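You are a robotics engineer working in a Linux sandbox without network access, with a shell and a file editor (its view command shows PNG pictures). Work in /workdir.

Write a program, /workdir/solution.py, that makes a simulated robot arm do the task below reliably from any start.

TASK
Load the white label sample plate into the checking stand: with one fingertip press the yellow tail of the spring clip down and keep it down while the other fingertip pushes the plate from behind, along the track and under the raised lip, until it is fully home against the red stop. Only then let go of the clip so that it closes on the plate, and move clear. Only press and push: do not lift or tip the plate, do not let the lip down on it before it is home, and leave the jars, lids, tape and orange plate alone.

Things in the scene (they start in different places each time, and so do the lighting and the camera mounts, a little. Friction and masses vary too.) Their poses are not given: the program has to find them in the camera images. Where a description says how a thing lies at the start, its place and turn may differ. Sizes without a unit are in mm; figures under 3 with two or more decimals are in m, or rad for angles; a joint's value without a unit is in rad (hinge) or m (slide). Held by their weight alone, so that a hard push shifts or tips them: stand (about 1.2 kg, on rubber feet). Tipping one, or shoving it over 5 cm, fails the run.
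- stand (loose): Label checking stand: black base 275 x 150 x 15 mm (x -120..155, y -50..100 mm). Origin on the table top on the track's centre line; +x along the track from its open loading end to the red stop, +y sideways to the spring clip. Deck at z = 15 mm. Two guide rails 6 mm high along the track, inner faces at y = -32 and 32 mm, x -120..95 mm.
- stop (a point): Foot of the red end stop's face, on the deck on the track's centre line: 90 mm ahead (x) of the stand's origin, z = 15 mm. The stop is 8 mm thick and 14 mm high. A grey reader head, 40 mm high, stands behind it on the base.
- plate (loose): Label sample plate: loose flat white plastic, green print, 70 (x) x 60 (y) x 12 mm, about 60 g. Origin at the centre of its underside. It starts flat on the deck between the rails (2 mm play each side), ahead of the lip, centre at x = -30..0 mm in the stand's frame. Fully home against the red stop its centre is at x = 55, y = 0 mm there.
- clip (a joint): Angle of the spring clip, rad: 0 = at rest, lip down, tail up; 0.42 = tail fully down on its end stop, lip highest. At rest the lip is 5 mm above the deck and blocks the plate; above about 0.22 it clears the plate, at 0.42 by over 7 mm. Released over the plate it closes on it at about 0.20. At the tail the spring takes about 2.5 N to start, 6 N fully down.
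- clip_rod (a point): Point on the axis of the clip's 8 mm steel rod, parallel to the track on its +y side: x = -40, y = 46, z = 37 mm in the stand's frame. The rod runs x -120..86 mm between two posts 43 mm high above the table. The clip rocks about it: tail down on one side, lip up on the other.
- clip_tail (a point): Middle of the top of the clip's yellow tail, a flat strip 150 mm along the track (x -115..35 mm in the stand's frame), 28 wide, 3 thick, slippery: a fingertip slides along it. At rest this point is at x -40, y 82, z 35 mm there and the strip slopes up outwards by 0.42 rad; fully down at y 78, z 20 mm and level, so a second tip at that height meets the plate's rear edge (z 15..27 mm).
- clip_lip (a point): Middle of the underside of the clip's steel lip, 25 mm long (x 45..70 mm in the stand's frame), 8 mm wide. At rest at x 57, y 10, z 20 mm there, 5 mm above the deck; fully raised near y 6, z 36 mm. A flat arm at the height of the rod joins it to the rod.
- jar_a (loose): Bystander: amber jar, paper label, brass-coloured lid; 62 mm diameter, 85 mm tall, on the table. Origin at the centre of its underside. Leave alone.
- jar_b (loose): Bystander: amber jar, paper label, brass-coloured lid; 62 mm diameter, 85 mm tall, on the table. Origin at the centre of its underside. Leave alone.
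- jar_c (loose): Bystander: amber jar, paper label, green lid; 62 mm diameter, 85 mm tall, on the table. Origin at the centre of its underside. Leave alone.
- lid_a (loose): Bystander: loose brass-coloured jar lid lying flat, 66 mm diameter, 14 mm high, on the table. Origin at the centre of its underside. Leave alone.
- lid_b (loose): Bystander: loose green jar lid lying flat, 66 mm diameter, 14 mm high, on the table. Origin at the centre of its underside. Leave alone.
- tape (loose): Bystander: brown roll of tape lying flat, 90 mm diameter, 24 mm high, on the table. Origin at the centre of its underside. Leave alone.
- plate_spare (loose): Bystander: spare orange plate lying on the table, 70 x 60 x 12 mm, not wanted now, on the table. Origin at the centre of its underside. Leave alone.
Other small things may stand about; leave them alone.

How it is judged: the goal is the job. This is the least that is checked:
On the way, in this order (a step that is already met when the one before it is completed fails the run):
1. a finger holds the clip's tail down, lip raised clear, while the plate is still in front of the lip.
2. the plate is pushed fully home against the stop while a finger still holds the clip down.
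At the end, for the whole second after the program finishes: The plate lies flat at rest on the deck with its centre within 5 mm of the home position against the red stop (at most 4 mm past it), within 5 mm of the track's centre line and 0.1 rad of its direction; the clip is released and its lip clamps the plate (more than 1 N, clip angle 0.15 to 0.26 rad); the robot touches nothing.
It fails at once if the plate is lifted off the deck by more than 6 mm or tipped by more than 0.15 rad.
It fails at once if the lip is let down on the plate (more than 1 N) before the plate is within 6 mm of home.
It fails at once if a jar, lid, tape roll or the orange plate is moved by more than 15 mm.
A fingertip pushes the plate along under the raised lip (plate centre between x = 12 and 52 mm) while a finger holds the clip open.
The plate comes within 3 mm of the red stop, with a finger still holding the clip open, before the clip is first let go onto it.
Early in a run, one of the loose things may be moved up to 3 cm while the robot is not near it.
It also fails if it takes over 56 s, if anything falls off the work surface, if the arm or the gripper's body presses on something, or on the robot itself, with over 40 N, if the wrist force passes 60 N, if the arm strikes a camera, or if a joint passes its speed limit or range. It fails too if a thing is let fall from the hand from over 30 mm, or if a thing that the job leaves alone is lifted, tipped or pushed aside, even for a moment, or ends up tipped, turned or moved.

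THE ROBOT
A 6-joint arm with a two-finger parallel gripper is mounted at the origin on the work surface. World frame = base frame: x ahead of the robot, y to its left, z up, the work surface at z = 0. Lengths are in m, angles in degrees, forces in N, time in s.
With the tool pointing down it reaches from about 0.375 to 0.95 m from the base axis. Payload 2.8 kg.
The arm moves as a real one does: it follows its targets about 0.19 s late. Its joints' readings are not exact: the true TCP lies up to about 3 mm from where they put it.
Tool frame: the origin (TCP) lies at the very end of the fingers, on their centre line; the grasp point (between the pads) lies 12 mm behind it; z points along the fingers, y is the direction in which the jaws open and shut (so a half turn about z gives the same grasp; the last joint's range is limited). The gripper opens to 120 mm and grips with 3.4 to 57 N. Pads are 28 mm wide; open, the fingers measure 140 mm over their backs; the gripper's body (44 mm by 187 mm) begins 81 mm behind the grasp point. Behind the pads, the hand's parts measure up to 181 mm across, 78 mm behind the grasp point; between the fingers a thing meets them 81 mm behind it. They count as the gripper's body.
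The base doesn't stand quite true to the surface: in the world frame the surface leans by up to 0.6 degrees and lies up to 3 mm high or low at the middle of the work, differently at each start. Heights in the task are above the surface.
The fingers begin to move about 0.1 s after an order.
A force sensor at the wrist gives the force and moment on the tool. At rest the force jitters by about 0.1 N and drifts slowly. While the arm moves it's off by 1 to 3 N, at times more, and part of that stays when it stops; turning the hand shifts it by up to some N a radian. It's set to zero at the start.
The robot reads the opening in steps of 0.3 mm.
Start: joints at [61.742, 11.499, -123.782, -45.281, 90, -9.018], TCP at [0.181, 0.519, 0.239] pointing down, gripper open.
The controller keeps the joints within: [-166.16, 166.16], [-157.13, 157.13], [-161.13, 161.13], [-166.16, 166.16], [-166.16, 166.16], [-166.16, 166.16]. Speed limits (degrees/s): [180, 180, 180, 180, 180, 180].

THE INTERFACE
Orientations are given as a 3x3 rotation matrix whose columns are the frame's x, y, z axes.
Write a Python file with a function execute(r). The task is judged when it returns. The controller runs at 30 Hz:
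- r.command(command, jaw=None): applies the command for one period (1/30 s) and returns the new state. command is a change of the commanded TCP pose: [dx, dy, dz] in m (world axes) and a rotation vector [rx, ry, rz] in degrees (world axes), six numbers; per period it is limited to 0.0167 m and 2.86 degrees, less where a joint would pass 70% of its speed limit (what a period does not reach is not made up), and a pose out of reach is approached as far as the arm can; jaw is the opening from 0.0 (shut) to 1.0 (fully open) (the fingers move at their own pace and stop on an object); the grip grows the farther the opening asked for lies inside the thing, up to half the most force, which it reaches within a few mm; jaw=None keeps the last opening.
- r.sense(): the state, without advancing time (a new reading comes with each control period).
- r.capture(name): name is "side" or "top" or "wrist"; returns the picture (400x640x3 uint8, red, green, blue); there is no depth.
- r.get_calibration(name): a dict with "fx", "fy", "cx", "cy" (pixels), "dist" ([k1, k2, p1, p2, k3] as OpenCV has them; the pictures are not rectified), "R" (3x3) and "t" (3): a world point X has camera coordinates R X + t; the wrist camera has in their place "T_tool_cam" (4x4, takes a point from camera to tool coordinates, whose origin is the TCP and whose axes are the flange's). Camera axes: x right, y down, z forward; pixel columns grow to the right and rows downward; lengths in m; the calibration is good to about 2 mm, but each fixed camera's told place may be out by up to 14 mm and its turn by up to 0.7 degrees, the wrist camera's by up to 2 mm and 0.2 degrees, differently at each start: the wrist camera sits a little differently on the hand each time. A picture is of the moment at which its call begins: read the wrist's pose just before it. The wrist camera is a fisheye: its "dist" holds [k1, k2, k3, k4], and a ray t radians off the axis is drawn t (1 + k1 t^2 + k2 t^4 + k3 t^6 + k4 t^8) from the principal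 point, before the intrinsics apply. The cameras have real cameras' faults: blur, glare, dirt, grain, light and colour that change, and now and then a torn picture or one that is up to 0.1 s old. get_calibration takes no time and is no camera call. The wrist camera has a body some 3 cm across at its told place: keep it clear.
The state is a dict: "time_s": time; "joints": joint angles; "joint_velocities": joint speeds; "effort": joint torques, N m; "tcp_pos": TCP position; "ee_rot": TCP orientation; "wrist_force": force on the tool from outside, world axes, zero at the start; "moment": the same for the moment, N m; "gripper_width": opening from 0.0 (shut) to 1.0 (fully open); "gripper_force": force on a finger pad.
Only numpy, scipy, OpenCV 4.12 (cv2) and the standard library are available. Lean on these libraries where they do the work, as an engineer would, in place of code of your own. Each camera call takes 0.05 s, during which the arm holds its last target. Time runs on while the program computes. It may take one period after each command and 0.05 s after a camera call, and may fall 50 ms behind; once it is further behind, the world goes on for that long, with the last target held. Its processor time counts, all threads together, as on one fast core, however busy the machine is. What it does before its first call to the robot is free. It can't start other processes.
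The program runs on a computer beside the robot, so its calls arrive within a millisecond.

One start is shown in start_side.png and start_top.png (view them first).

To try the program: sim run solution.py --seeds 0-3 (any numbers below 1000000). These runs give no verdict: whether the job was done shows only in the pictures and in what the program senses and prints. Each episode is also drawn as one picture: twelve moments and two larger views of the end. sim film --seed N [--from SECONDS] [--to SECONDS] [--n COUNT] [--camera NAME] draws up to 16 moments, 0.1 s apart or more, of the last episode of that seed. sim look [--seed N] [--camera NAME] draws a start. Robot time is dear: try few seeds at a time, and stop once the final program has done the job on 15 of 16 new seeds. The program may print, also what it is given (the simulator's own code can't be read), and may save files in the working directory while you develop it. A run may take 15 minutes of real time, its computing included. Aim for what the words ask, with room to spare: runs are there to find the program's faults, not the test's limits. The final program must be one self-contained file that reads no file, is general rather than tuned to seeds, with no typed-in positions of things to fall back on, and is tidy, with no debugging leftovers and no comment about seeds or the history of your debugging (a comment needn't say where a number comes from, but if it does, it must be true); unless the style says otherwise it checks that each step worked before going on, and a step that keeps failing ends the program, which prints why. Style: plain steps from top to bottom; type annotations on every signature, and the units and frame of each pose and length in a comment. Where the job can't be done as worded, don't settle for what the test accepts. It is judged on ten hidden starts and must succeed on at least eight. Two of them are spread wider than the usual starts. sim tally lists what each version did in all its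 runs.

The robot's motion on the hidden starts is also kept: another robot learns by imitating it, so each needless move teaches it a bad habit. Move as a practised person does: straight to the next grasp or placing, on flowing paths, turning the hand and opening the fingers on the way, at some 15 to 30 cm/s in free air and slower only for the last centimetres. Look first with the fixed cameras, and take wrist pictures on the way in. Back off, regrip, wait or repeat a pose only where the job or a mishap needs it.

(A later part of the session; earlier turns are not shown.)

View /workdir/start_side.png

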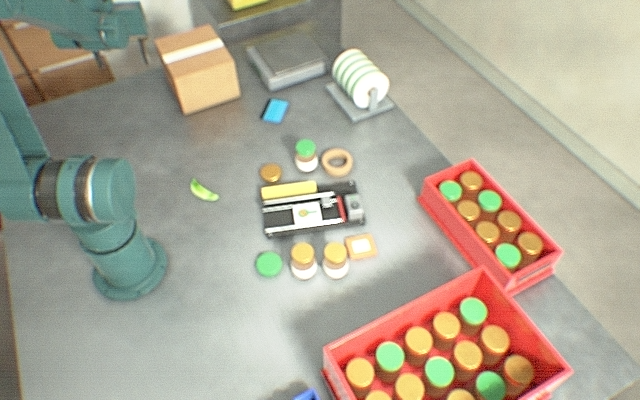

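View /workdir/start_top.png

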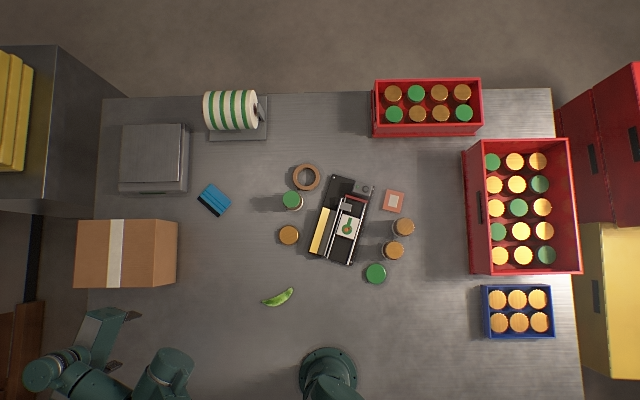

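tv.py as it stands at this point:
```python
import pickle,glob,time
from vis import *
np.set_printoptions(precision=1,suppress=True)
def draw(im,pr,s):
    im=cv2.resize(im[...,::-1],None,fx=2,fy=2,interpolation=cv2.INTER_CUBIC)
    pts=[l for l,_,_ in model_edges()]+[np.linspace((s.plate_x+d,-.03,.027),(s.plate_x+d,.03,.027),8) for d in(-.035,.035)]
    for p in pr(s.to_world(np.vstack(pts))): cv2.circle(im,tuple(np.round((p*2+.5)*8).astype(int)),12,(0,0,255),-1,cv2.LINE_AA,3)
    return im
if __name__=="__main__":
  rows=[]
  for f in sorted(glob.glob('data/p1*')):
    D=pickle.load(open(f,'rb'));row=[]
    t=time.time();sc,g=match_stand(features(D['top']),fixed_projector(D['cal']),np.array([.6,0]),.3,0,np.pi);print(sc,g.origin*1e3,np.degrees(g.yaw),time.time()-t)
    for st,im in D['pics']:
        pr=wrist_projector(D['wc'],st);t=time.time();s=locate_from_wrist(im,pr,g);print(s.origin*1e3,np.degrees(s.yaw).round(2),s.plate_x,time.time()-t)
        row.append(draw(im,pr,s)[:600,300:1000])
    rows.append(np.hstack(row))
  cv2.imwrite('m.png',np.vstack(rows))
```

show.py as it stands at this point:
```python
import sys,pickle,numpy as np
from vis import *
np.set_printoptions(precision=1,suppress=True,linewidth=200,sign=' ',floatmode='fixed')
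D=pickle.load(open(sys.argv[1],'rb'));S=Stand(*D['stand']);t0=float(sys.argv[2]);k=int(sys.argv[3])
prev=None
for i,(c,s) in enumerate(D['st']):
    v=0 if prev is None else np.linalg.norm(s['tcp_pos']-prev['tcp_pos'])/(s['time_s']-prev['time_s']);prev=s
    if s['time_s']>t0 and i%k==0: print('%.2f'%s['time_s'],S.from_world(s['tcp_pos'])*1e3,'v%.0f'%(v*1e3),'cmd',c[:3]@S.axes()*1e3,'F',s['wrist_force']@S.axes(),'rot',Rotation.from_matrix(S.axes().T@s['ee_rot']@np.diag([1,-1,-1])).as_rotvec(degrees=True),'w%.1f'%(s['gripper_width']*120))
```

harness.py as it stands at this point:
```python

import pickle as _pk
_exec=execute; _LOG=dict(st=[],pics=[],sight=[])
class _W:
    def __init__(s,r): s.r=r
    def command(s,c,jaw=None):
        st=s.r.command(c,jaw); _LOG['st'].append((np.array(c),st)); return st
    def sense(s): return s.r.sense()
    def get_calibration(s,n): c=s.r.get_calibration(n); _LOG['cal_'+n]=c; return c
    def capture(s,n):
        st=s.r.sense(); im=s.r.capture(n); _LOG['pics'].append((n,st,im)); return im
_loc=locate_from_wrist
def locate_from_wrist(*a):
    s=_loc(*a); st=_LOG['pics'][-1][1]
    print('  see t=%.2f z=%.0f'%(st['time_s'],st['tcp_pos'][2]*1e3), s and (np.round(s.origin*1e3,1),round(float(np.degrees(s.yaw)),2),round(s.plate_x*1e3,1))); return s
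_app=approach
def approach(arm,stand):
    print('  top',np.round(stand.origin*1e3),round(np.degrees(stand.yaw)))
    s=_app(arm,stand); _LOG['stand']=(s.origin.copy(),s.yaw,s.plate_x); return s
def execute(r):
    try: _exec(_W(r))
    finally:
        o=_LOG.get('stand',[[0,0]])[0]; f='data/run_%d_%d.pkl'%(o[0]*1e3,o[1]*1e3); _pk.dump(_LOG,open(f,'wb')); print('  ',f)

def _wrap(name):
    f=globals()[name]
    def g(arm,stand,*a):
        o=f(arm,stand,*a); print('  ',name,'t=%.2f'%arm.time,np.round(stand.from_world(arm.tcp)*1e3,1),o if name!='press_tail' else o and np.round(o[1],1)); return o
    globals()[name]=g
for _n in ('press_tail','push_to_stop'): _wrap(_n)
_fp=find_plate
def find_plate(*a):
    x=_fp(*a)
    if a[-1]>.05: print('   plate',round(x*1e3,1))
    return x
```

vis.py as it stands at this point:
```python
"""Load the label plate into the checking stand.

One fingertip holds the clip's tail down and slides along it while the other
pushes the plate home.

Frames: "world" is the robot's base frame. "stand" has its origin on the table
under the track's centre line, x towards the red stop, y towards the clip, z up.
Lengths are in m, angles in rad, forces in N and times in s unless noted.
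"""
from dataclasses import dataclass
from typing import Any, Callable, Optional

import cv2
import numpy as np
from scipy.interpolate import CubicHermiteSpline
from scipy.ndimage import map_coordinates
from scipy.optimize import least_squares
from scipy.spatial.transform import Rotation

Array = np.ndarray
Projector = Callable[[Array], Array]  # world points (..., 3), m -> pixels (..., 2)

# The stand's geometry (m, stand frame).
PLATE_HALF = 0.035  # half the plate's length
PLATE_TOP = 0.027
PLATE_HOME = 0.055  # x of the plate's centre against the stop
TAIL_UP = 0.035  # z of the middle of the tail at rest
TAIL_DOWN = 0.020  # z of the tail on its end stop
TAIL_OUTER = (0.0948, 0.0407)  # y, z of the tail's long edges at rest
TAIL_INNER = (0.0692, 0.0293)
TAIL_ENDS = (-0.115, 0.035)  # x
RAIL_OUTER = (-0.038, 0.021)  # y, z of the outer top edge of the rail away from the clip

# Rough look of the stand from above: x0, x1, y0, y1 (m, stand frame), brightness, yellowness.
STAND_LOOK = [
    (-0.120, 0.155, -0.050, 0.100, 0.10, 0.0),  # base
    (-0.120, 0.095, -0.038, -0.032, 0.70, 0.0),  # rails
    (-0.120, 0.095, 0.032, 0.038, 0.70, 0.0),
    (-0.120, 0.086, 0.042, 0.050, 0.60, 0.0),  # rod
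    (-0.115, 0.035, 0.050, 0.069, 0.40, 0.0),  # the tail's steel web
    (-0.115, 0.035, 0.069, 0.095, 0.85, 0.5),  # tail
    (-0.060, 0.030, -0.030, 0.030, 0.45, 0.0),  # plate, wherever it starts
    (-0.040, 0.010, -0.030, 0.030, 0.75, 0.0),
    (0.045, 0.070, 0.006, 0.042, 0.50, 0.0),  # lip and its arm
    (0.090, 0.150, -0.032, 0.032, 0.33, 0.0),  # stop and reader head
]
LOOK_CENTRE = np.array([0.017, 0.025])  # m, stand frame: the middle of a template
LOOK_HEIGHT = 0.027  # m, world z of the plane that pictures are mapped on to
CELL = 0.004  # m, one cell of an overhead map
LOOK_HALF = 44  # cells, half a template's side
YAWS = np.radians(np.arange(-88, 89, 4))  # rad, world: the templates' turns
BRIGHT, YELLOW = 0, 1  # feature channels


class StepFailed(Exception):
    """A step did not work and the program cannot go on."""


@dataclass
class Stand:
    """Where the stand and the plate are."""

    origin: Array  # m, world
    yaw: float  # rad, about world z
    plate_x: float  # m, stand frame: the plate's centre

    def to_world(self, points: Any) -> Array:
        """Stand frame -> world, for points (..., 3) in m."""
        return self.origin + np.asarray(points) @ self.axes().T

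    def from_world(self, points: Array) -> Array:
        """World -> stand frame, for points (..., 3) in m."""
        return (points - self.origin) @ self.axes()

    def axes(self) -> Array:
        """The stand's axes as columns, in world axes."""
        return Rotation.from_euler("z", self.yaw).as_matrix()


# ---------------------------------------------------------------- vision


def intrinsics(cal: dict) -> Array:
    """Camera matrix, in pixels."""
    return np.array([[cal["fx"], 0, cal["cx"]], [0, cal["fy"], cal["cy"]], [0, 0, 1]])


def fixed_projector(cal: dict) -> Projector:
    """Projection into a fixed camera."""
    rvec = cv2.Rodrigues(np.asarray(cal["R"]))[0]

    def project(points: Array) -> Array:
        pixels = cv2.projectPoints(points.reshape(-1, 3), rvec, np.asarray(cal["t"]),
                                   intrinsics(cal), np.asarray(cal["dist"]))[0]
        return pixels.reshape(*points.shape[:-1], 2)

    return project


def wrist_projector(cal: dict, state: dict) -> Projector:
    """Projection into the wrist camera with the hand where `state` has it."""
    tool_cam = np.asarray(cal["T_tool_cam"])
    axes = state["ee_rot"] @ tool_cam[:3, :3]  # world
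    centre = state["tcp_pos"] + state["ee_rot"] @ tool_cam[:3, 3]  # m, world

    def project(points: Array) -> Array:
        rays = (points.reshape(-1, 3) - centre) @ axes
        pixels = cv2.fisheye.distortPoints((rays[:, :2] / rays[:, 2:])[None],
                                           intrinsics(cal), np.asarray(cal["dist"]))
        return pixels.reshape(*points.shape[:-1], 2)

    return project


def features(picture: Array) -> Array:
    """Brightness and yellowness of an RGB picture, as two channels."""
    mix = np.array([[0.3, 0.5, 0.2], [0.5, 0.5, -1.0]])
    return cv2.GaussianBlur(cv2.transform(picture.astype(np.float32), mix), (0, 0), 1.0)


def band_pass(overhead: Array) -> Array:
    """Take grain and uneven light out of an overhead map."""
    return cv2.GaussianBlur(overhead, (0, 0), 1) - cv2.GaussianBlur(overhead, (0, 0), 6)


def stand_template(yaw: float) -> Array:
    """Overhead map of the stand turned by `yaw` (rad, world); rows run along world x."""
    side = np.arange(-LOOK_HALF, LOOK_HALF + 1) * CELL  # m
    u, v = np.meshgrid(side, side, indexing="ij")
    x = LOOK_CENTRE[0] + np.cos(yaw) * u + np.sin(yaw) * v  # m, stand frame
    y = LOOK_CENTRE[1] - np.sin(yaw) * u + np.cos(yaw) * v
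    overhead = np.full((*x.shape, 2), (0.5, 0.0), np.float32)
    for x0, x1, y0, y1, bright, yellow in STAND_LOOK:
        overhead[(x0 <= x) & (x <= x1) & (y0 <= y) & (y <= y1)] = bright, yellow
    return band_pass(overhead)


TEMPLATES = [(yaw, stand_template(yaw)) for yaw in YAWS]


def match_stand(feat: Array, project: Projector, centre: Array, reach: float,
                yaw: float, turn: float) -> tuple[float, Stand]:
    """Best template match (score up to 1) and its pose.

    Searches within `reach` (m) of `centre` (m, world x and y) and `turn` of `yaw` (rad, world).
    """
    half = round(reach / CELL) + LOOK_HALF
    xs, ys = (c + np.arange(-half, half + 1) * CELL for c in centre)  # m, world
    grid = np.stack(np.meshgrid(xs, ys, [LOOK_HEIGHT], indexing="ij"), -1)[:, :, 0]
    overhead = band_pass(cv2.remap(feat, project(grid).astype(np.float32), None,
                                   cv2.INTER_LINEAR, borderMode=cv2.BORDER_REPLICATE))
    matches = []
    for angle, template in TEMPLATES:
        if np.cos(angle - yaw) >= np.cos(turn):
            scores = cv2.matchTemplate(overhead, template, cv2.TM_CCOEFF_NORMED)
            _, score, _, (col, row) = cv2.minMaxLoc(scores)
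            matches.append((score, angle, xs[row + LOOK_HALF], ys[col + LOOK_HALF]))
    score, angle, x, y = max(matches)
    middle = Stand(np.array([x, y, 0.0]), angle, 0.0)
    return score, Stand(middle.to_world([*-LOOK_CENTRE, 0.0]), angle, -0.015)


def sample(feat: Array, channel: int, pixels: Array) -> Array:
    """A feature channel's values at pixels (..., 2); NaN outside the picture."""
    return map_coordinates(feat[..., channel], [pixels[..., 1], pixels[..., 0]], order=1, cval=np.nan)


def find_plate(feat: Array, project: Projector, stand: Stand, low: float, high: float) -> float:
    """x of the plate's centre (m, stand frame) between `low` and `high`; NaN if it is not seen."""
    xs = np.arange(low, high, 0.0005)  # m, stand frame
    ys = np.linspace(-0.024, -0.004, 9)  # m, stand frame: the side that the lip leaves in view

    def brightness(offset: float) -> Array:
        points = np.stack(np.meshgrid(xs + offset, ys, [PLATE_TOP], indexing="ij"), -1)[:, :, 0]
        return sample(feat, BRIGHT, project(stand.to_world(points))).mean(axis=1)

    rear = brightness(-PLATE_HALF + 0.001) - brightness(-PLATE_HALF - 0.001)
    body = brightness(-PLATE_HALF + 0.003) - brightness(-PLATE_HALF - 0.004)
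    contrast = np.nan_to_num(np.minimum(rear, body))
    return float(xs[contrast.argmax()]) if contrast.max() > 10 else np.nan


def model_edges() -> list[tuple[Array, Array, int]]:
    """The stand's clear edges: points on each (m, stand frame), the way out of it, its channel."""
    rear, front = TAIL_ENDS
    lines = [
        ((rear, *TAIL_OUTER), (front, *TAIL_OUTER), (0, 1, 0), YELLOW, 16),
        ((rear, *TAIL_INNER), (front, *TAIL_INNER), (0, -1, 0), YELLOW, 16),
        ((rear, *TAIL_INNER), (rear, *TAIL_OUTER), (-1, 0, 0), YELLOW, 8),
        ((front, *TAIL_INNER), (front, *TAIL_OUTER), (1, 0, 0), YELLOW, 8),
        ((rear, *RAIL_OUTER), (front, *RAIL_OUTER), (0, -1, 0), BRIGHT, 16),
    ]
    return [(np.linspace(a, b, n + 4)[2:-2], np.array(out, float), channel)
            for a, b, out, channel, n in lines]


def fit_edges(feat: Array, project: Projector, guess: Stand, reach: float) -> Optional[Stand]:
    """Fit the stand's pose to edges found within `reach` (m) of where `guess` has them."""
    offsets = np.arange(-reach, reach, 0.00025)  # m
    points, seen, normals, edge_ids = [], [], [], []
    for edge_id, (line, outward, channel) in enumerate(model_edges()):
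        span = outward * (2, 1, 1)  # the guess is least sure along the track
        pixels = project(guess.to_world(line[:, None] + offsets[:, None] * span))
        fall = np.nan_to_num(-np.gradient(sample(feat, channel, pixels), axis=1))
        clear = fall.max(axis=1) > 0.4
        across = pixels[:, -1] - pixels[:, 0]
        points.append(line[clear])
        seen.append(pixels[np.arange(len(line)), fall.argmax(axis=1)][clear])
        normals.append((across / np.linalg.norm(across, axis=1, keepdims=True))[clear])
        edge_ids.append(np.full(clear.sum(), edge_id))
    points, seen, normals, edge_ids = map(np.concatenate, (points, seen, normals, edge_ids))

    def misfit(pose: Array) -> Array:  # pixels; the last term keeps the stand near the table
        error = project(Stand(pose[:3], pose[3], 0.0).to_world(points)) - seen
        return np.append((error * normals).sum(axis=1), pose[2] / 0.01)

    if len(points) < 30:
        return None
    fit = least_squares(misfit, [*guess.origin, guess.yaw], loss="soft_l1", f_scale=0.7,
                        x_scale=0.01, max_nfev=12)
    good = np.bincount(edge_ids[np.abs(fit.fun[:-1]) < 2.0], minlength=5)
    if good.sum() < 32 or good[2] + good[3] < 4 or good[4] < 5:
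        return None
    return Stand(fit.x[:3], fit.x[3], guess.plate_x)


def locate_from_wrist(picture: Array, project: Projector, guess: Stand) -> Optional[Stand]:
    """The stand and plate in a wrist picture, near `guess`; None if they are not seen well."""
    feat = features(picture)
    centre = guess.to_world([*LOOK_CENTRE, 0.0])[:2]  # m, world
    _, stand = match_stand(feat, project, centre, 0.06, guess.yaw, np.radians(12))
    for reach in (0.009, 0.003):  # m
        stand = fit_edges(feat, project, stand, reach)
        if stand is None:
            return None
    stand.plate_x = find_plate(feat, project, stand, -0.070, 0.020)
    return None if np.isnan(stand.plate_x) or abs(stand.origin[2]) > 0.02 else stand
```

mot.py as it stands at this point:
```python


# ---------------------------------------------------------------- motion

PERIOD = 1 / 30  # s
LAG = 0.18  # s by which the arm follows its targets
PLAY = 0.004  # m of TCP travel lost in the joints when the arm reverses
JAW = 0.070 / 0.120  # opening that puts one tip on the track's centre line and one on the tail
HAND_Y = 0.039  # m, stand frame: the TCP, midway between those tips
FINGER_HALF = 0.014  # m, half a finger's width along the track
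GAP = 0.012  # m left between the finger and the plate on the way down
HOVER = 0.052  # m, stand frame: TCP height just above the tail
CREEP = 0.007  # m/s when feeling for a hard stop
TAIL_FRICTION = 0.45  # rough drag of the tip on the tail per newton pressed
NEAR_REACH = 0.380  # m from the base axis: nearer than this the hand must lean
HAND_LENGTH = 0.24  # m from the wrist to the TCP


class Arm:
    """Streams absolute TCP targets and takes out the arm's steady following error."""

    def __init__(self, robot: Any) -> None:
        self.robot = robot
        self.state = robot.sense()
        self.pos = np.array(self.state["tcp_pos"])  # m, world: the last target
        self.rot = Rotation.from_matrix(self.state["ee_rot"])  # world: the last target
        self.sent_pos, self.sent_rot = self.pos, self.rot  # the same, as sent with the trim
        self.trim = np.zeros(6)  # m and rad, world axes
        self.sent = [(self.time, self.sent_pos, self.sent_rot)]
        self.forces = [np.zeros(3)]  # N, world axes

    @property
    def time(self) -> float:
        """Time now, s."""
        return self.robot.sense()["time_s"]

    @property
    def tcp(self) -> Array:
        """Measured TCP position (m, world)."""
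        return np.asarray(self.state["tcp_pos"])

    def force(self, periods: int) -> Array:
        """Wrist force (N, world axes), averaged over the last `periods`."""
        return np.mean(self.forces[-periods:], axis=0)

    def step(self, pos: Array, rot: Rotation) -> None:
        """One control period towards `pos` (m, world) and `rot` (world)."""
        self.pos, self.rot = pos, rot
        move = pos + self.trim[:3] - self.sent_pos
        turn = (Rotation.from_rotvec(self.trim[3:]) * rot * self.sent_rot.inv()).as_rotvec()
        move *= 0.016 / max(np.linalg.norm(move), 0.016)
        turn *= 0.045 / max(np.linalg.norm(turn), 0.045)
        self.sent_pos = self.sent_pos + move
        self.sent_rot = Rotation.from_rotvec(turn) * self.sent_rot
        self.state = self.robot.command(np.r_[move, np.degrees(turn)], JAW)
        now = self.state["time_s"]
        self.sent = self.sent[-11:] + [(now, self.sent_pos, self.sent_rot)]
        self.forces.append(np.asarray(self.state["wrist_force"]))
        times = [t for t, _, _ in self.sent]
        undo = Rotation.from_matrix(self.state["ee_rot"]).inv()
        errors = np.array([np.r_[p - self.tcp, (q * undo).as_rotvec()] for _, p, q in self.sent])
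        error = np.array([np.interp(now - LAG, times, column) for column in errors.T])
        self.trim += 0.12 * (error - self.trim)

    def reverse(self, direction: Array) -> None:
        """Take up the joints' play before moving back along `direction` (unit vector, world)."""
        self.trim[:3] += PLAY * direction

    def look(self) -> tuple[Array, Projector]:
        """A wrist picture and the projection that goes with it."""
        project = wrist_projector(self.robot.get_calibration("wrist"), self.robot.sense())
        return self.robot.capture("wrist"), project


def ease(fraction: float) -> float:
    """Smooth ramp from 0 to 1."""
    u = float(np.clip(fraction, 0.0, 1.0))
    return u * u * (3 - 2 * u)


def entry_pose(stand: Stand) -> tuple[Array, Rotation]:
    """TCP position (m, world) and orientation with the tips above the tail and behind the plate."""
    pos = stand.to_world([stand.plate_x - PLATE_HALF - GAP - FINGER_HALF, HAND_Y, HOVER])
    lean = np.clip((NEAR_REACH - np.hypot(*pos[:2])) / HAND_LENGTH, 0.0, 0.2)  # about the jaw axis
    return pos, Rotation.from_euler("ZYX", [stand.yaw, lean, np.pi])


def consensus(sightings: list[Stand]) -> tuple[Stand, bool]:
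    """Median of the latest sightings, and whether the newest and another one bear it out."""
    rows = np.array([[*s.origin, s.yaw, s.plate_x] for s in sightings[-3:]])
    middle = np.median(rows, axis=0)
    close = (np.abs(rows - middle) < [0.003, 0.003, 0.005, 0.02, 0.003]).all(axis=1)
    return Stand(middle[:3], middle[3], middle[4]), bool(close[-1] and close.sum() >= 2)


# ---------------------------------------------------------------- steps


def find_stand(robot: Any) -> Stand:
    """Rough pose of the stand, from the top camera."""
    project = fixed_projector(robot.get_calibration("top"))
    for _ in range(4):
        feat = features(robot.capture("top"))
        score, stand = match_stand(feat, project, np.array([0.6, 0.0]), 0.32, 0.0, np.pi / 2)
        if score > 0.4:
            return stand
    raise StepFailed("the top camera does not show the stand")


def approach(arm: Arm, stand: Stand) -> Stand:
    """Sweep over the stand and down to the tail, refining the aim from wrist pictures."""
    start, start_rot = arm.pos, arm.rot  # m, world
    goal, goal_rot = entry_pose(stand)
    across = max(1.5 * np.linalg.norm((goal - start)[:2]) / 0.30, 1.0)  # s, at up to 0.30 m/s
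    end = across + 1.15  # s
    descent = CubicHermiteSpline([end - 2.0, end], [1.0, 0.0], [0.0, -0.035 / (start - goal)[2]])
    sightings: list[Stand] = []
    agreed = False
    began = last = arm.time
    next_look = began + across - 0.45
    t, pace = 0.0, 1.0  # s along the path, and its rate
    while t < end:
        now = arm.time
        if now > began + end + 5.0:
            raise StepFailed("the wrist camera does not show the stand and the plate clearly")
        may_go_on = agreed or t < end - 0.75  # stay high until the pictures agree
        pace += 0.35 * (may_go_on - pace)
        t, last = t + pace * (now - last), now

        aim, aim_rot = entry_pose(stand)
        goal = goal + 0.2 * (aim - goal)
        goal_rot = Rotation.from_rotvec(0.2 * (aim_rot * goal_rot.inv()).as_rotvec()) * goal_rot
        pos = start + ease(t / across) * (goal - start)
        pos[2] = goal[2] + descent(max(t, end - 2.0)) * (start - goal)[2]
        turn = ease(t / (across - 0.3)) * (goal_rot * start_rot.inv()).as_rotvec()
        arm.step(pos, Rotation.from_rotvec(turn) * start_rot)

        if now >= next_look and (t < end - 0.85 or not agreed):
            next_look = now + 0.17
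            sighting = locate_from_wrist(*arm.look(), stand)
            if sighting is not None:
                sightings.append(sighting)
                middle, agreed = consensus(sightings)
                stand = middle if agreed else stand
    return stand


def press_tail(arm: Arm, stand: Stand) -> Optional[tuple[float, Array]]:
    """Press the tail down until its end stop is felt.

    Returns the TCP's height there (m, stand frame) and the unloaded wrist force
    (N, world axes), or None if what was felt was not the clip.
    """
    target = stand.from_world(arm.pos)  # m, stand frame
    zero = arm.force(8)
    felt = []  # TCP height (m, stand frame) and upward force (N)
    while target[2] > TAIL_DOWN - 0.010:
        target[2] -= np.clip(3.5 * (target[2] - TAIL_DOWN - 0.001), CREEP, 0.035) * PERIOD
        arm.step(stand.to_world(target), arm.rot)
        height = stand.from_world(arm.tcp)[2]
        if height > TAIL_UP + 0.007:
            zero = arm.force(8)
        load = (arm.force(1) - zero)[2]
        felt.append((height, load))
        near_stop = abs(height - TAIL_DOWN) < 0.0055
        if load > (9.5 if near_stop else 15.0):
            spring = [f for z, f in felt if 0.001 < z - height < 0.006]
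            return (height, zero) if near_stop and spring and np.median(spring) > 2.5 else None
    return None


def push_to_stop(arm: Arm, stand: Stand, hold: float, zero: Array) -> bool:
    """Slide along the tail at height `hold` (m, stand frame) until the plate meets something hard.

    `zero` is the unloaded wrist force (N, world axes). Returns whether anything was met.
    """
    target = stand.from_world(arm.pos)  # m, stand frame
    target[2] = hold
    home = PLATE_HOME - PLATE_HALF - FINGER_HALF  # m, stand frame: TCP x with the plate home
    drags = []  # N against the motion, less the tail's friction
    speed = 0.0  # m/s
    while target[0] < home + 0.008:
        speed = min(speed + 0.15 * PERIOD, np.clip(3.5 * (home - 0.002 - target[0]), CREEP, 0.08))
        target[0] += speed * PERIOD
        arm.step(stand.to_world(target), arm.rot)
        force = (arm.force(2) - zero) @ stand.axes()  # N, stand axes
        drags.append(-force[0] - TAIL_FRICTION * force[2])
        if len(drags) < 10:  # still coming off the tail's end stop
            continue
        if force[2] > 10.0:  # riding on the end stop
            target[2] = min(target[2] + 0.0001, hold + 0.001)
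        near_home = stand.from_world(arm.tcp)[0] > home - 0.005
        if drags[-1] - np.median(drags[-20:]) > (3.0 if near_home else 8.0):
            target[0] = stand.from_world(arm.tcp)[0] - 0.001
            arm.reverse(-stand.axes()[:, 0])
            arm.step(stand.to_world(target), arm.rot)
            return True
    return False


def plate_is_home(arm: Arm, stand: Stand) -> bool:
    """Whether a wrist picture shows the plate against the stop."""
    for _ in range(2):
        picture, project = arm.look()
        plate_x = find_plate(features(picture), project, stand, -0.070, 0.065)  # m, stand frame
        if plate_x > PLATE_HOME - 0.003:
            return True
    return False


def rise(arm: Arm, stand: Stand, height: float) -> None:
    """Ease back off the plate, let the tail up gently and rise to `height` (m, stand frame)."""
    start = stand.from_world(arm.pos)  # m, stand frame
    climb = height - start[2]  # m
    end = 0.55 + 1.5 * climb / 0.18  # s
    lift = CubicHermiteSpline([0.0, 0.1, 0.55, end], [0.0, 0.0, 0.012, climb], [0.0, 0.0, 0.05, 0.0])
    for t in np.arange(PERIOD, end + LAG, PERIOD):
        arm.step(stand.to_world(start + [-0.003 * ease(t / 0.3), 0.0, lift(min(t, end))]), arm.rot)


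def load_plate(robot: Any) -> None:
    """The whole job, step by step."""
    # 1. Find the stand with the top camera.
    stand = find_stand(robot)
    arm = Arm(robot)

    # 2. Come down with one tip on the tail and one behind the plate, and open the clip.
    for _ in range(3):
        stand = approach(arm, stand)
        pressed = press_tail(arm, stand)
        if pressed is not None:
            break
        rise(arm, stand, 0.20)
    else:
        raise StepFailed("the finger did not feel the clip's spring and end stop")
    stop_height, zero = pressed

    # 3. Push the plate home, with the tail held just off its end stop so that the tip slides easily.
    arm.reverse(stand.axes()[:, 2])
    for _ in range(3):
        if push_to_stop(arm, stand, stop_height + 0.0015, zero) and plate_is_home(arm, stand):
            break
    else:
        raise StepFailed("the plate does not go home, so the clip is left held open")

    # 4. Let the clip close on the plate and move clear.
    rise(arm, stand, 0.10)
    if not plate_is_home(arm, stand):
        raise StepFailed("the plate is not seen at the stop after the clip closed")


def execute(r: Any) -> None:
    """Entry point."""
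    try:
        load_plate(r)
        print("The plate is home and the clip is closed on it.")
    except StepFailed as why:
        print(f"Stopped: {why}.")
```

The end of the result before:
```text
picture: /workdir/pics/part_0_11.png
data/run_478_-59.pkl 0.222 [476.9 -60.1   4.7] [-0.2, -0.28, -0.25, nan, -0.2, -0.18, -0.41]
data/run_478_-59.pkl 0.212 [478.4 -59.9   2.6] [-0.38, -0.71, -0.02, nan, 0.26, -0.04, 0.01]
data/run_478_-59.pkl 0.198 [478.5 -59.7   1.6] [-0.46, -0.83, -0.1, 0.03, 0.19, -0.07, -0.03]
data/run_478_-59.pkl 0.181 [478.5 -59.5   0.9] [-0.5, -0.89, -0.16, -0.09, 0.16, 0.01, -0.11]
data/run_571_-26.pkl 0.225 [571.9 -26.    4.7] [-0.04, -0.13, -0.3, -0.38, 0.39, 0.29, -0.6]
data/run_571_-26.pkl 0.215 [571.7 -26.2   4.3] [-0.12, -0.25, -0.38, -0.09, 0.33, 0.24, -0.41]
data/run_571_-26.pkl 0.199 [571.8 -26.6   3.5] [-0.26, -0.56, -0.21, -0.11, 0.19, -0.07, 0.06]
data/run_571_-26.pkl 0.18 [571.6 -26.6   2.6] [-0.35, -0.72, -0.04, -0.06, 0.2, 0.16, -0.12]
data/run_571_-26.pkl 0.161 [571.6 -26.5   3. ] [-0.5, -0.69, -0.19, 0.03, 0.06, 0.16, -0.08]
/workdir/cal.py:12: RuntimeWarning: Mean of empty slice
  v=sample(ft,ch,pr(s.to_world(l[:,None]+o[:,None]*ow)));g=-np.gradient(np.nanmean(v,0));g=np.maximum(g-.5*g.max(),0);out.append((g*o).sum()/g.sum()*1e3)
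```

```bash
cd /workdir; python3 - <<'E'
v=open('vis.py').read()
a=v.index("def find_plate");b=v.index("def model_edges")
v=v[:a]+'''def track_profile(feat: Array, channel: int, project: Projector, stand: Stand, xs: Array) -> Array:
    """A channel's values along the track at `xs` (m, stand frame), beside the lip and the print."""
    ys = np.linspace(-0.026, -0.016, 9)  # m, stand frame
    points = np.stack(np.meshgrid(xs, ys, [PLATE_TOP], indexing="ij"), -1)[:, :, 0]
    return sample(feat, channel, project(stand.to_world(points))).mean(axis=1)


def find_plate(feat: Array, project: Projector, stand: Stand) -> float:
    """x of the waiting plate's centre (m, stand frame); NaN if it is not seen."""
    xs = np.arange(-0.070, 0.020, 0.0005)  # m, stand frame

    def rise_at(edge: float) -> Array:
        before, after = (track_profile(feat, BRIGHT, project, stand, xs + edge + d) for d in (-0.001, 0.001))
        return after - before

    rear, front = rise_at(-PLATE_HALF), -rise_at(PLATE_HALF)
    contrast = np.nan_to_num(rear + np.nan_to_num(front))
    best = contrast.argmax()
    return float(xs[best]) if rear[best] > 10 else np.nan


def gap_to_stop(picture: Array, project: Projector, stand: Stand) -> float:
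    """Gap (m) between the plate's front edge and the red stop; NaN if either is not seen."""
    rgb = cv2.GaussianBlur(picture.astype(np.float32), (0, 0), 1.0)
    xs = np.arange(STOP_X - 0.015, STOP_X + 0.015, 0.00025)  # m, stand frame
    red, green = (track_profile(rgb, channel, project, stand, xs) for channel in (0, 1))
    if not (np.ptp(green) > 25 and np.ptp(red - green) > 15):
        return np.nan
    return float(xs[np.gradient(red - green).argmax()] - xs[np.gradient(green).argmin()])


'''+v[b:]
v=v.replace("find_plate(feat, project, stand, -0.070, 0.020)","find_plate(feat, project, stand)")
v=v.replace("PLATE_HOME = 0.055  # x of the plate's centre against the stop","STOP_X = 0.090  # face of the red stop")
v=v.replace('"""A feature channel\'s','"""A channel\'s')
open('vis.py','w').write(v)
s=open('mot.py').read()
a=s.index("    felt = []");b=s.index("def push_to_stop")
s=s[:a]+'''    touch = target[2]  # m, stand frame: the last TCP height with no load on the tip
    while target[2] > TAIL_DOWN - 0.012:
        expected = np.clip(touch - TAIL_TRAVEL, TAIL_DOWN - 0.006, TAIL_DOWN + 0.004)  # the end stop
        target[2] -= np.clip(5.0 * (target[2] - expected), CREEP, 0.035) * PERIOD
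        arm.step(stand.to_world(target), arm.rot)
        height = stand.from_world(arm.tcp)[2]
        if height > TAIL_DOWN + TAIL_TRAVEL + 0.006:
            zero = arm.force(8)
        if (arm.force(3) - zero)[2] < 1.5:
            touch = height
        sprung = touch - height > 0.7 * TAIL_TRAVEL
        if (arm.force(1) - zero)[2] > (9.5 if sprung else 15.0):
            return (height, zero) if sprung else None
    return None


'''+s[b:]
a=s.index("    for _ in range(2):\n        picture");b=s.index("def rise")
s=s[:a]+'''    return any(abs(gap_to_stop(*arm.look(), stand)) < 0.0012 for _ in range(3))


'''+s[b:]
s=s.replace("PLATE_HOME - PLATE_HALF - FINGER_HALF","STOP_X - 2 * PLATE_HALF - FINGER_HALF")
s=s.replace("np.clip(3.5 * (home - 0.002 - target[0]), CREEP, 0.08)","np.clip(4.5 * (home - 0.001 - target[0]), CREEP, 0.09)")
s=s.replace("(3.0 if near_home","(2.2 if near_home").replace("CREEP = 0.007","CREEP = 0.008")
open('mot.py','w').write(s)
v=open('vis.py').read().replace("TAIL_UP = 0.035  # z of the middle of the tail at rest\n","").replace("TAIL_OUTER =","TAIL_TRAVEL = 0.015  # from rest to the end stop\nTAIL_OUTER =",1);open('vis.py','w').write(v)
h=open('harness.py').read()
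h=h[:h.index("_fp=")]+'''_gp=gap_to_stop
def gap_to_stop(*a):
    x=_gp(*a); print('   gap',round(x*1e3,2)); return x
'''
open('harness.py','w').write(h)
E
cat > tg.py <<'E'
from tv import *
ims=[]
for f in sorted(glob.glob('data/run*')):
    D=pickle.load(open(f,'rb'));S=Stand(*D['stand'])
    for n,st,im in D['pics'][1:]:
        pr=wrist_projector(D['cal_wrist'],st)
        if st['time_s']>5: print(f,st['time_s'],gap_to_stop(im,pr,S)); ims.append(im[...,::-1])
        else: print(find_plate(features(im),pr,S))
cv2.imwrite('m.png',np.hstack(ims[:3]))
E
python3 tg.py; cat vis.py mot.py harness.py > dev.py; sim run dev.py --seeds 2-5
```

View /workdir/pics/part_0_11.png

```text
-0.025999999999999968
-0.025499999999999967
-0.025499999999999967
-0.025499999999999967
data/run_478_-59.pkl 9.4583 0.0005000000000000004
data/run_478_-59.pkl 10.9083 0.0005000000000000004
-0.019999999999999962
-0.019999999999999962
-0.019999999999999962
-0.020499999999999963
-0.020499999999999963
data/run_571_-26.pkl 6.8667 nan
data/run_571_-26.pkl 6.9167 nan
data/run_571_-26.pkl 7.4333 nan
data/run_571_-26.pkl 7.4833 nan
data/run_571_-26.pkl 8.0 nan
data/run_571_-26.pkl 8.05 nan
seed 2: ran (11.31 s, 0.14 s of it while the program computed)
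  peaks (forces smoothed over 0.04 s; joint_speed as a share of its limit): {'wrist_N': 15.1, 'joint_speed': 0.22}
  printed:
      top [621. -99.   0.] -16
      see t=3.16 z=228 (array([ 606.7, -105.6,    4.4]), -16.91, -11.5)
      see t=3.34 z=217 (array([ 607.4, -105.6,    4.5]), -16.71, -12.0)
      see t=3.52 z=200 (array([ 607.7, -105.4,    3.3]), -16.35, -12.5)
      see t=3.71 z=185 (array([ 607.7, -105.3,    3.3]), -16.25, -12.5)
      see t=3.89 z=162 (array([ 607.3, -105.1,    2.1]), -16.18, -12.5)
       press_tail t=6.34 [-71.6  38.4  15.9] [-0.4 -0.5 -0.5]
       push_to_stop t=8.51 [ 6.8 38.4 17. ] True
       gap 0.5
       gap 0.5
    The plate is home and the clip is closed on it.
       data/run_607_-105.pkl
seed 3: ran (10.72 s, 0.12 s of it while the program computed)
  peaks (forces smoothed over 0.04 s; joint_speed as a share of its limit): {'wrist_N': 14.07, 'joint_speed': 0.24}
  printed:
      top [529. -22.   0.] 4
      see t=2.64 z=227 (array([530.7, -18.1,   4.2]), 2.65, -26.0)
      see t=2.83 z=217 (array([531.5, -18.1,   3.5]), 3.0, -27.0)
      see t=3.01 z=201 (array([531.5, -18. ,   2.5]), 3.2, -27.0)
      see t=3.19 z=185 (array([531.5, -17.5,   1.5]), 3.56, -27.5)
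      see t=3.38 z=161 (array([531.6, -17.3,   0.9]), 3.72, -28.0)
       press_tail t=5.76 [-87.5  38.9  15. ] [-0.1 -0.1  0. ]
       push_to_stop t=7.92 [ 5.8 39.1 17.1] True
       gap 0.5
       gap 0.75
    The plate is home and the clip is closed on it.
       data/run_531_-17.pkl
seed 4: ran (10.91 s, 0.12 s of it while the program computed)
  peaks (forces smoothed over 0.04 s; joint_speed as a share of its limit): {'wrist_N': 16.46, 'joint_speed': 0.22}
  printed:
      top [601. -83.   0.] -16
      see t=3.04 z=230 (array([611.2, -87.4,   8.2]), -17.25, -11.5)
      see t=3.23 z=219 (array([611.8, -87.4,   6.7]), -16.87, -11.5)
      see t=3.41 z=201 (array([612.2, -87.3,   6.1]), -16.66, -12.0)
      see t=3.59 z=182 (array([612.3, -87.1,   5.4]), -16.43, -12.5)
       press_tail t=6.17 [-71.3  39.6  16.3] [0.3 0.6 0.3]
       push_to_stop t=8.11 [ 5.1 38.6 17.5] True
       gap 0.5
       gap 0.5
    The plate is home and the clip is closed on it.
       data/run_612_-87.pkl
seed 5: ran (9.97 s, 0.15 s of it while the program computed)
  peaks (forces smoothed over 0.04 s; joint_speed as a share of its limit): {'wrist_N': 15.48, 'joint_speed': 0.25}
  printed:
      top [469.  76.   0.] 12
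      see t=2.13 z=230 (array([472.2,  73.5,   5.2]), 11.42, -22.5)
      see t=2.32 z=219 (array([472. ,  72.8,   4. ]), 11.51, -22.0)
      see t=2.50 z=202 (array([472. ,  72.7,   3. ]), 11.76, -22.5)
      see t=2.68 z=181 (array([472.4,  73.1,   2.9]), 12.12, -23.0)
       press_tail t=5.23 [-82.6  39.6  17.1] [ 0.6 -0.1  0.1]
       push_to_stop t=7.17 [ 3.9 38.9 18.4] True
       gap 0.5
       gap 0.75
    The plate is home and the clip is closed on it.
       data/run_472_72.pkl
seed 2 drawn, picture: /workdir/pics/film_10_2.png
seed 3 drawn, picture: /workdir/pics/film_10_3.png
seed 4 drawn, picture: /workdir/pics/film_10_4.png
seed 5 drawn, picture: /workdir/pics/film_10_5.png
4 run
```

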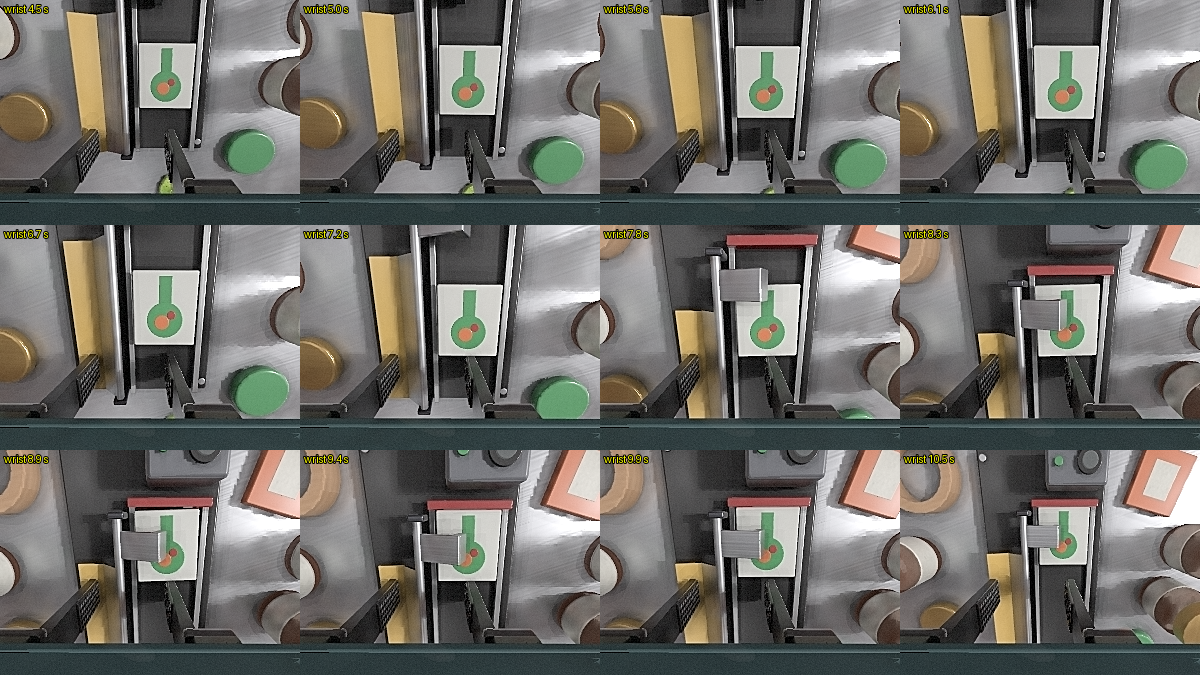

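```bash
cd /workdir; python3 - <<'E'
s=open('mot.py').read()
s=s.replace("TAIL_DOWN - 0.012:","TAIL_DOWN - 0.014:").replace("TAIL_DOWN - 0.006, TAIL_DOWN + 0.004)  # the end stop","TAIL_DOWN - 0.008, TAIL_DOWN + 0.004)  # end stop")
s=s.replace("< 0.0012 for","< 0.002 for")
open('mot.py','w').write(s)
E
cat > summ.py <<'E'
import sys,pickle
from vis import *
np.set_printoptions(precision=1,suppress=True,linewidth=220,floatmode='fixed',sign=' ')
for f in sys.argv[1:]:
    D=pickle.load(open(f,'rb'));S=Stand(*D['stand'])
    t=np.array([s['time_s'] for c,s in D['st']]);P=S.from_world(np.array([s['tcp_pos'] for c,s in D['st']]))*1e3;F=np.array([s['wrist_force'] for c,s in D['st']])@S.axes()
    i0=np.argmax((F[:,2]>9)&(P[:,2]<25));i1=P[i0:,0].argmax()+i0
    print(f,'stop z %.1f'%P[i0,2],'slide dz %.1f..%.1f'%(P[i0+6:i1,2].min()-P[i0,2],P[i0+6:i1,2].max()-P[i0,2]),'y %.1f..%.1f'%(P[i0:i1,1].min(),P[i0:i1,1].max()),'Fz max %.1f'%F[i0:i1-10,2].max(),'Fx min %.1f'%F[i0:,0].min())
    for k,n in ((P[:,0],'x '),(P[:,2],'z '),(F[:,0],'Fx'),(F[:,2],'Fz')): print('  ',n,k[i1-12:i1+16])
E
python3 summ.py $(ls -t data/run*|head -4)
cat vis.py mot.py harness.py > dev.py; cat >> dev.py <<'E'
NEAR_REACH=0.43
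_fs=find_stand
def find_stand(r):
    s=_fs(r); s.origin=s.origin+[-.015,.03,0]; s.yaw+=.07; return s
_l2=locate_from_wrist; _c=[0]
def locate_from_wrist(*a):
    _c[0]+=1; s=_l2(*a); return None if _c[0] in (1,2,3,5,6) else s
E
sim run dev.py --seeds 16; python3 summ.py $(ls -t data/run*|head -1);  python3 show.py $(ls -t data/run*|head -1) 2.4 3 | head -48
```

```text
data/run_607_-105.pkl stop z 15.9 slide dz -0.1..4.7 y 38.1..42.1 Fz max 15.3 Fx min -10.5
   x  [ 5.1  5.2  5.3  5.6  5.9  6.2  6.5  6.6  6.7  6.7  6.8  7.0  7.0  6.9  6.9  6.8  6.8  6.8  6.6  5.9  4.6  3.3  2.5  2.3  1.9  1.5  1.4  1.4]
   z  [ 17.2  17.1  17.1  17.1  17.2  17.1  17.1  17.1  17.1  17.0  17.0  17.0  17.0  17.1  17.2  17.2  17.2  17.3  17.4  17.3  16.7  16.3  16.4  17.1  18.0  19.1  20.5  22.2]
   Fx [ -3.3  -4.6  -5.4  -5.0  -4.4  -4.2  -4.4  -5.7  -7.0  -8.6 -10.5  -8.6  -7.3  -3.3  -1.2   0.6   1.4   1.9   2.4   2.3   2.4   1.9   1.6   1.4   1.1   1.0  -0.0   0.3]
   Fz [  5.4   6.0   6.9   6.5   5.7   5.8   5.5   7.4   8.6  10.2  11.3   9.8   9.3   7.8   5.9   4.8   4.1   4.6   4.8   5.5   5.8   4.7   4.5   4.7   3.8   3.9   2.9   3.2]
data/run_472_72.pkl stop z 17.1 slide dz 0.8..2.7 y 38.0..40.3 Fz max 13.8 Fx min -9.5
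   x  [ 1.9  2.4  2.9  3.2  3.6  3.7  3.8  3.8  3.9  3.9  4.0  4.0  4.0  3.9  3.9  3.9  3.9  3.9  3.8  3.6  2.8  1.8  0.9  0.3 -0.1 -0.3 -0.7 -2.0]
   z  [ 18.7  18.7  18.6  18.6  18.6  18.5  18.4  18.4  18.4  18.4  18.3  18.4  18.5  18.5  18.7  18.9  19.1  19.2  19.6  20.1  20.5  20.8  21.3  22.1  23.1  24.3  25.3  25.7]
   Fx [-2.6 -2.7 -2.8 -2.9 -2.6 -4.6 -5.8 -6.9 -8.2 -9.3 -9.5 -8.3 -5.3 -2.6 -1.8 -2.0 -0.9  0.7  1.9  2.3  2.6  2.3  2.5  1.5  2.0  1.4  1.5 -0.1]
   Fz [ 5.0  5.1  5.2  5.2  5.6  7.2  8.2  9.6 10.8 12.1 12.8 11.5  8.9  5.9  5.1  5.2  4.7  4.7  4.5  4.7  4.6  4.0  4.0  3.5  3.3  3.0  1.9 -0.3]
data/run_531_-17.pkl stop z 15.0 slide dz 0.4..2.3 y 37.4..39.3 Fz max 14.4 Fx min -9.5
   x  [ 3.8  4.2  4.5  4.8  5.1  5.3  5.5  5.6  5.7  5.7  5.8  5.8  5.8  5.8  5.8  5.7  5.8  5.7  5.7  5.7  5.6  5.1  3.9  2.9  2.2  1.9  1.7  1.5]
   z  [ 17.2  17.2  17.2  17.2  17.3  17.2  17.2  17.2  17.2  17.1  17.1  17.1  17.1  17.1  17.1  17.2  17.3  17.4  17.5  17.8  18.2  18.4  18.5  18.7  19.4  20.3  21.3  22.5]
   Fx [-2.6 -3.0 -2.7 -3.2 -3.2 -2.9 -3.1 -4.8 -5.9 -6.9 -8.0 -9.1 -9.5 -8.7 -5.4 -3.1 -2.2 -1.5 -1.4  0.6  2.0  2.5  2.2  1.9  1.8  1.9  1.1  1.0]
   Fz [  4.6   4.8   4.6   4.6   4.6   4.8   4.9   6.3   7.5   8.3   9.4  10.3  10.6  10.2   8.5   6.0   4.6   3.6   3.3   3.8   4.9   5.0   4.7   4.6   3.9   3.8   3.7   3.5]
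data/run_612_-87.pkl stop z 16.4 slide dz -0.1..4.8 y 37.3..41.2 Fz max 16.4 Fx min -10.4
   x  [ 2.6  3.1  3.5  3.8  4.1  4.5  4.7  5.0  5.0  5.1  5.1  5.1  5.2  5.1  5.1  5.1  5.1  5.1  5.0  4.8  4.4  3.7  2.4  1.2  0.6  0.1 -0.3 -0.6]
   z  [ 17.7  17.7  17.7  17.7  17.7  17.7  17.7  17.7  17.6  17.6  17.5  17.5  17.5  17.5  17.5  17.6  17.6  17.6  17.7  17.7  17.6  17.3  16.8  16.6  17.1  18.0  19.1  20.5]
   Fx [ -2.5  -2.5  -2.4  -2.6  -2.2  -2.8  -2.9  -3.4  -5.4  -6.8  -8.2  -9.8 -10.4  -8.7  -4.7  -2.4  -0.9   0.2   1.6   1.8   2.0   2.3   1.6   1.6   2.2   1.7   1.8   1.1]
   Fz [  5.2   5.2   4.8   5.1   5.2   5.0   5.0   5.0   7.5   8.6  10.0  11.4  12.0  11.3   9.8   7.9   7.0   5.5   4.3   4.5   5.0   5.3   4.4   4.0   3.4   3.4   3.7   2.6]
seed 16: ran (10.42 s, 0.09 s of it while the program computed)
  peaks (forces smoothed over 0.04 s; joint_speed as a share of its limit): {'wrist_N': 15.04, 'joint_speed': 0.26}
  printed:
      top [457.  32.   0.] -4
      see t=2.17 z=227 (array([480.3,  11.2,  11. ]), -6.82, -10.5)
      see t=2.36 z=215 (array([480.6,  11. ,   9.5]), -6.62, -10.5)
      see t=2.54 z=198 None
      see t=2.73 z=178 (array([481.2,  11.8,   7.8]), -5.85, -11.5)
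      see t=2.91 z=155 (array([480.4,  11.9,   7.1]), -5.95, -11.0)
      see t=3.09 z=132 (array([480.7,  12. ,   6.5]), -5.81, -11.5)
      see t=3.27 z=113 (array([480.3,  12. ,   6.3]), -5.9, -11.0)
       press_tail t=5.53 [-70.6  38.6  15.6] [-0.4  0.4  0.8]
       push_to_stop t=7.62 [ 6.3 39.2 17.1] True
       gap 0.5
       gap 0.5
    The plate is home and the clip is closed on it.
       data/run_480_11.pkl
seed 16 drawn, picture: /workdir/pics/film_11_16.png
1 run
data/run_480_11.pkl stop z 15.6 slide dz 0.5..1.6 y 38.6..41.0 Fz max 15.3 Fx min -9.6
   x  [ 4.5  4.8  5.1  5.4  5.7  6.0  6.1  6.2  6.2  6.3  6.3  6.3  6.4  6.4  6.3  6.3  6.2  6.2  6.2  6.2  6.0  5.4  4.7  4.0  3.6  3.4  3.3  2.7]
   z  [ 17.2  17.2  17.2  17.2  17.3  17.3  17.3  17.2  17.2  17.2  17.1  17.1  17.1  17.1  17.1  17.2  17.2  17.3  17.4  17.6  17.9  18.5  19.1  19.9  20.9  22.1  23.4  24.1]
   Fx [-3.0 -3.0 -3.1 -3.1 -2.7 -2.8 -4.2 -5.0 -6.1 -7.0 -8.2 -9.2 -9.6 -8.7 -5.5 -3.8 -2.4 -1.5 -0.4  0.7  1.6  1.7  1.6  1.2  1.1 -0.3  0.1  0.4]
   Fz [  4.9   5.2   5.2   5.3   5.1   5.2   5.6   6.7   7.9   9.0  10.4  11.6  12.3  11.6   9.6   7.1   5.6   4.6   4.1   3.8   4.0   4.2   4.1   3.5   3.2   3.4   2.7   1.0]
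2.48 [-116.7   73.5  197.2] v160 cmd [ 1.3 -2.0 -3.8] F [-1.0  0.3  1.1] rot [-0.4  9.4  1.9] w69.9
2.62 [-107.4   59.7  181.4] v157 cmd [  0.5  -0.8 -10.2] F [-0.4  0.6  0.9] rot [-0.3  9.4  1.6] w69.9
2.73 [-103.6   55.2  170.9] v122 cmd [ 0.1 -0.1 -4.3] F [-0.4  0.3  0.4] rot [-0.3  9.2  1.5] w69.9
2.88 [-102.6   52.6  152.0] v104 cmd [-0.0  0.1 -4.3] F [-0.7  1.2  0.2] rot [-0.2  9.4  1.6] w69.9
3.02 [-102.3   52.0  132.0] v129 cmd [-0.1  0.1 -4.1] F [-1.3 -0.4 -0.4] rot [-0.2  9.5  1.7] w69.9
3.17 [-102.0   52.2  113.6] v134 cmd [-0.2  0.1 -2.9] F [-1.6 -0.3  0.8] rot [-0.2  9.5  1.7] w69.9
3.27 [-102.2   52.1  106.0] v59 cmd [-0.0  0.1 -0.5] F [-1.2  0.9  0.6] rot [-0.2  9.5  1.7] w69.9
3.42 [-100.9   52.0   99.9] v40 cmd [ 3.8 -1.7 -2.1] F [-1.2 -0.3  1.4] rot [-0.2  9.1  1.9] w69.9
3.52 [-93.3  49.7  95.8] v105 cmd [ 1.6 -0.9 -2.8] F [-0.2 -0.3  0.6] rot [-0.2  7.5  1.5] w69.9
3.62 [-85.9  46.1  89.0] v106 cmd [ 1.1 -0.6 -2.6] F [-0.6 -0.4  1.3] rot [-0.1  6.1  1.0] w69.9
3.73 [-80.6  43.3  81.2] v94 cmd [ 0.7 -0.3 -2.5] F [-0.6  0.8  0.7] rot [-0.1  5.0  0.7] w69.9
3.83 [-76.9  41.4  73.5] v84 cmd [ 0.3 -0.2 -2.1] F [ 0.3  0.2  0.8] rot [-0.1  4.2  0.4] w69.9
3.92 [-74.6  40.2  66.2] v74 cmd [ 0.2 -0.1 -1.7] F [-0.5 -0.0  0.8] rot [-0.1  3.7  0.2] w69.9
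4.03 [-73.3  39.5  59.8] v61 cmd [ 0.1 -0.0 -1.1] F [-1.1  0.4  0.3] rot [-0.0  3.5  0.1] w69.9
4.12 [-72.7  39.1  54.6] v48 cmd [-0.0  0.0 -1.2] F [-0.3  0.3  0.4] rot [-0.0  3.3  0.1] w69.9
4.22 [-72.7  38.7  50.2] v44 cmd [ 0.0  0.0 -1.1] F [-0.2  0.0  1.0] rot [-0.1  3.2  0.1] w69.9
4.33 [-73.2  38.7  46.0] v41 cmd [ 0.1  0.0 -1.1] F [ 0.0  0.5  1.0] rot [-0.1  3.2  0.1] w69.9
4.42 [-73.9  38.6  42.2] v38 cmd [ 0.1  0.0 -1.0] F [-0.8  0.5  1.0] rot [-0.1  3.3  0.1] w69.9
4.53 [-74.6  38.6  38.6] v37 cmd [ 0.2  0.0 -1.0] F [-0.2  0.1  0.7] rot [-0.1  3.4  0.1] w69.9
4.62 [-75.5  38.6  35.1] v36 cmd [ 0.2  0.0 -1.0] F [-0.7 -0.5  0.6] rot [-0.1  3.5  0.1] w69.9
4.72 [-76.2  38.5  31.6] v35 cmd [ 0.3  0.0 -1.0] F [-1.1  0.3  0.7] rot [-0.1  3.5  0.1] w69.9
4.83 [-74.4  38.4  29.0] v33 cmd [ 0.1  0.1 -1.1] F [-1.0 -0.2  4.6] rot [-0.1  3.3  0.1] w69.9
4.92 [-72.9  38.3  26.0] v33 cmd [-0.0  0.1 -1.0] F [-2.2 -1.8  4.4] rot [-0.2  3.2  0.1] w69.9
5.03 [-71.9  38.1  22.9] v32 cmd [-0.1  0.1 -0.6] F [-2.4 -2.6  5.1] rot [-0.2  3.1  0.1] w69.9
5.12 [-71.3  38.0  20.3] v24 cmd [-0.1  0.1 -0.4] F [-2.0 -3.0  6.9] rot [-0.2  3.0  0.1] w69.9
5.22 [-71.0  37.9  18.5] v16 cmd [-0.1  0.1 -0.3] F [-2.0 -3.5  6.9] rot [-0.2  3.0  0.0] w69.9
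5.33 [-70.7  38.2  17.3] v11 cmd [-0.1  0.1 -0.3] F [-2.0 -3.1  7.4] rot [-0.2  2.9  0.0] w69.9
5.42 [-70.6  38.4  16.4] v9 cmd [-0.1  0.1 -0.3] F [-0.9 -3.3  7.8] rot [-0.1  2.9 -0.0] w69.9
5.53 [-70.6  38.6  15.6] v6 cmd [-0.1  0.0 -0.3] F [-1.6 -3.9 10.8] rot [-0.1  2.9 -0.0] w69.9
5.62 [-70.5  38.6  15.5] v2 cmd [ 0.3  0.0 -0.5] F [-2.7 -4.7 13.2] rot [-0.1  2.9 -0.0] w69.9
5.72 [-70.5  39.2  16.9] v20 cmd [ 0.9  0.0 -0.6] F [-0.8 -2.0  7.3] rot [ 0.0  2.9 -0.0] w69.9
5.83 [-70.5  39.2  17.0] v6 cmd [ 1.4 -0.0  0.2] F [-1.5 -3.0  7.1] rot [ 0.0  3.1 -0.0] w69.9
5.92 [-69.6  39.7  16.3] v22 cmd [ 2.1 -0.0  0.0] F [-3.5 -1.2  6.7] rot [ 0.1  3.4  0.0] w69.9
6.03 [-65.9  40.5  16.1] v47 cmd [ 2.7 -0.1  0.1] F [-2.7  0.4  5.5] rot [ 0.3  3.5  0.0] w69.9
6.12 [-59.9  40.7  16.2] v63 cmd [ 3.1 -0.1  0.1] F [-4.2  0.4  5.4] rot [ 0.3  3.5  0.0] w69.9
6.22 [-52.5  41.0  16.2] v82 cmd [ 3.1 -0.1  0.1] F [-3.5  0.3  5.1] rot [ 0.3  3.4  0.0] w69.9
6.33 [-43.8  40.8  16.3] v89 cmd [ 3.1 -0.1  0.1] F [-2.8  0.5  5.9] rot [ 0.3  3.4 -0.0] w69.9
6.42 [-34.7  40.7  16.3] v91 cmd [ 3.1 -0.1  0.1] F [-2.6 -0.5  5.1] rot [ 0.3  3.3 -0.1] w69.9
6.53 [-25.6  40.6  16.4] v92 cmd [ 2.5 -0.1  0.1] F [-2.9 -0.5  4.9] rot [ 0.3  3.3 -0.1] w69.9
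6.62 [-16.5  40.2  16.5] v88 cmd [ 1.6 -0.1  0.0] F [-3.5  0.0  4.7] rot [ 0.2  3.2 -0.1] w69.9
6.72 [-9.2 39.9 16.7] v65 cmd [ 1.1 -0.1  0.0] F [-3.8  1.0  5.3] rot [ 0.2  3.2 -0.0] w69.9
6.83 [-4.1 39.7 16.8] v46 cmd [ 0.7 -0.0  0.0] F [-2.6 -0.0  5.3] rot [ 0.1  3.2 -0.0] w69.9
6.92 [-0.6 39.6 16.9] v31 cmd [ 0.4 -0.0  0.0] F [-2.7 -0.1  5.4] rot [ 0.1  3.2 -0.0] w69.9
7.03 [  1.7  39.5  17.0] v19 cmd [ 0.3 -0.0  0.0] F [-3.0  0.9  5.1] rot [ 0.1  3.2  0.0] w69.9
7.12 [  3.2  39.4  17.1] v14 cmd [ 0.3 -0.0  0.0] F [-3.2  0.8  5.1] rot [ 0.0  3.2  0.0] w69.9
7.22 [  4.2  39.3  17.1] v11 cmd [ 0.3 -0.0  0.0] F [-3.1  0.2  4.8] rot [ 0.0  3.2  0.0] w69.9
7.33 [  5.1  39.2  17.2] v9 cmd [ 0.2 -0.0 -0.0] F [-3.1  0.3  5.2] rot [ 0.0  3.2  0.0] w69.9
7.42 [  6.0  39.2  17.3] v8 cmd [ 0.2 -0.0 -0.0] F [-2.8  0.3  5.2] rot [ 0.0  3.2  0.0] w69.9
```

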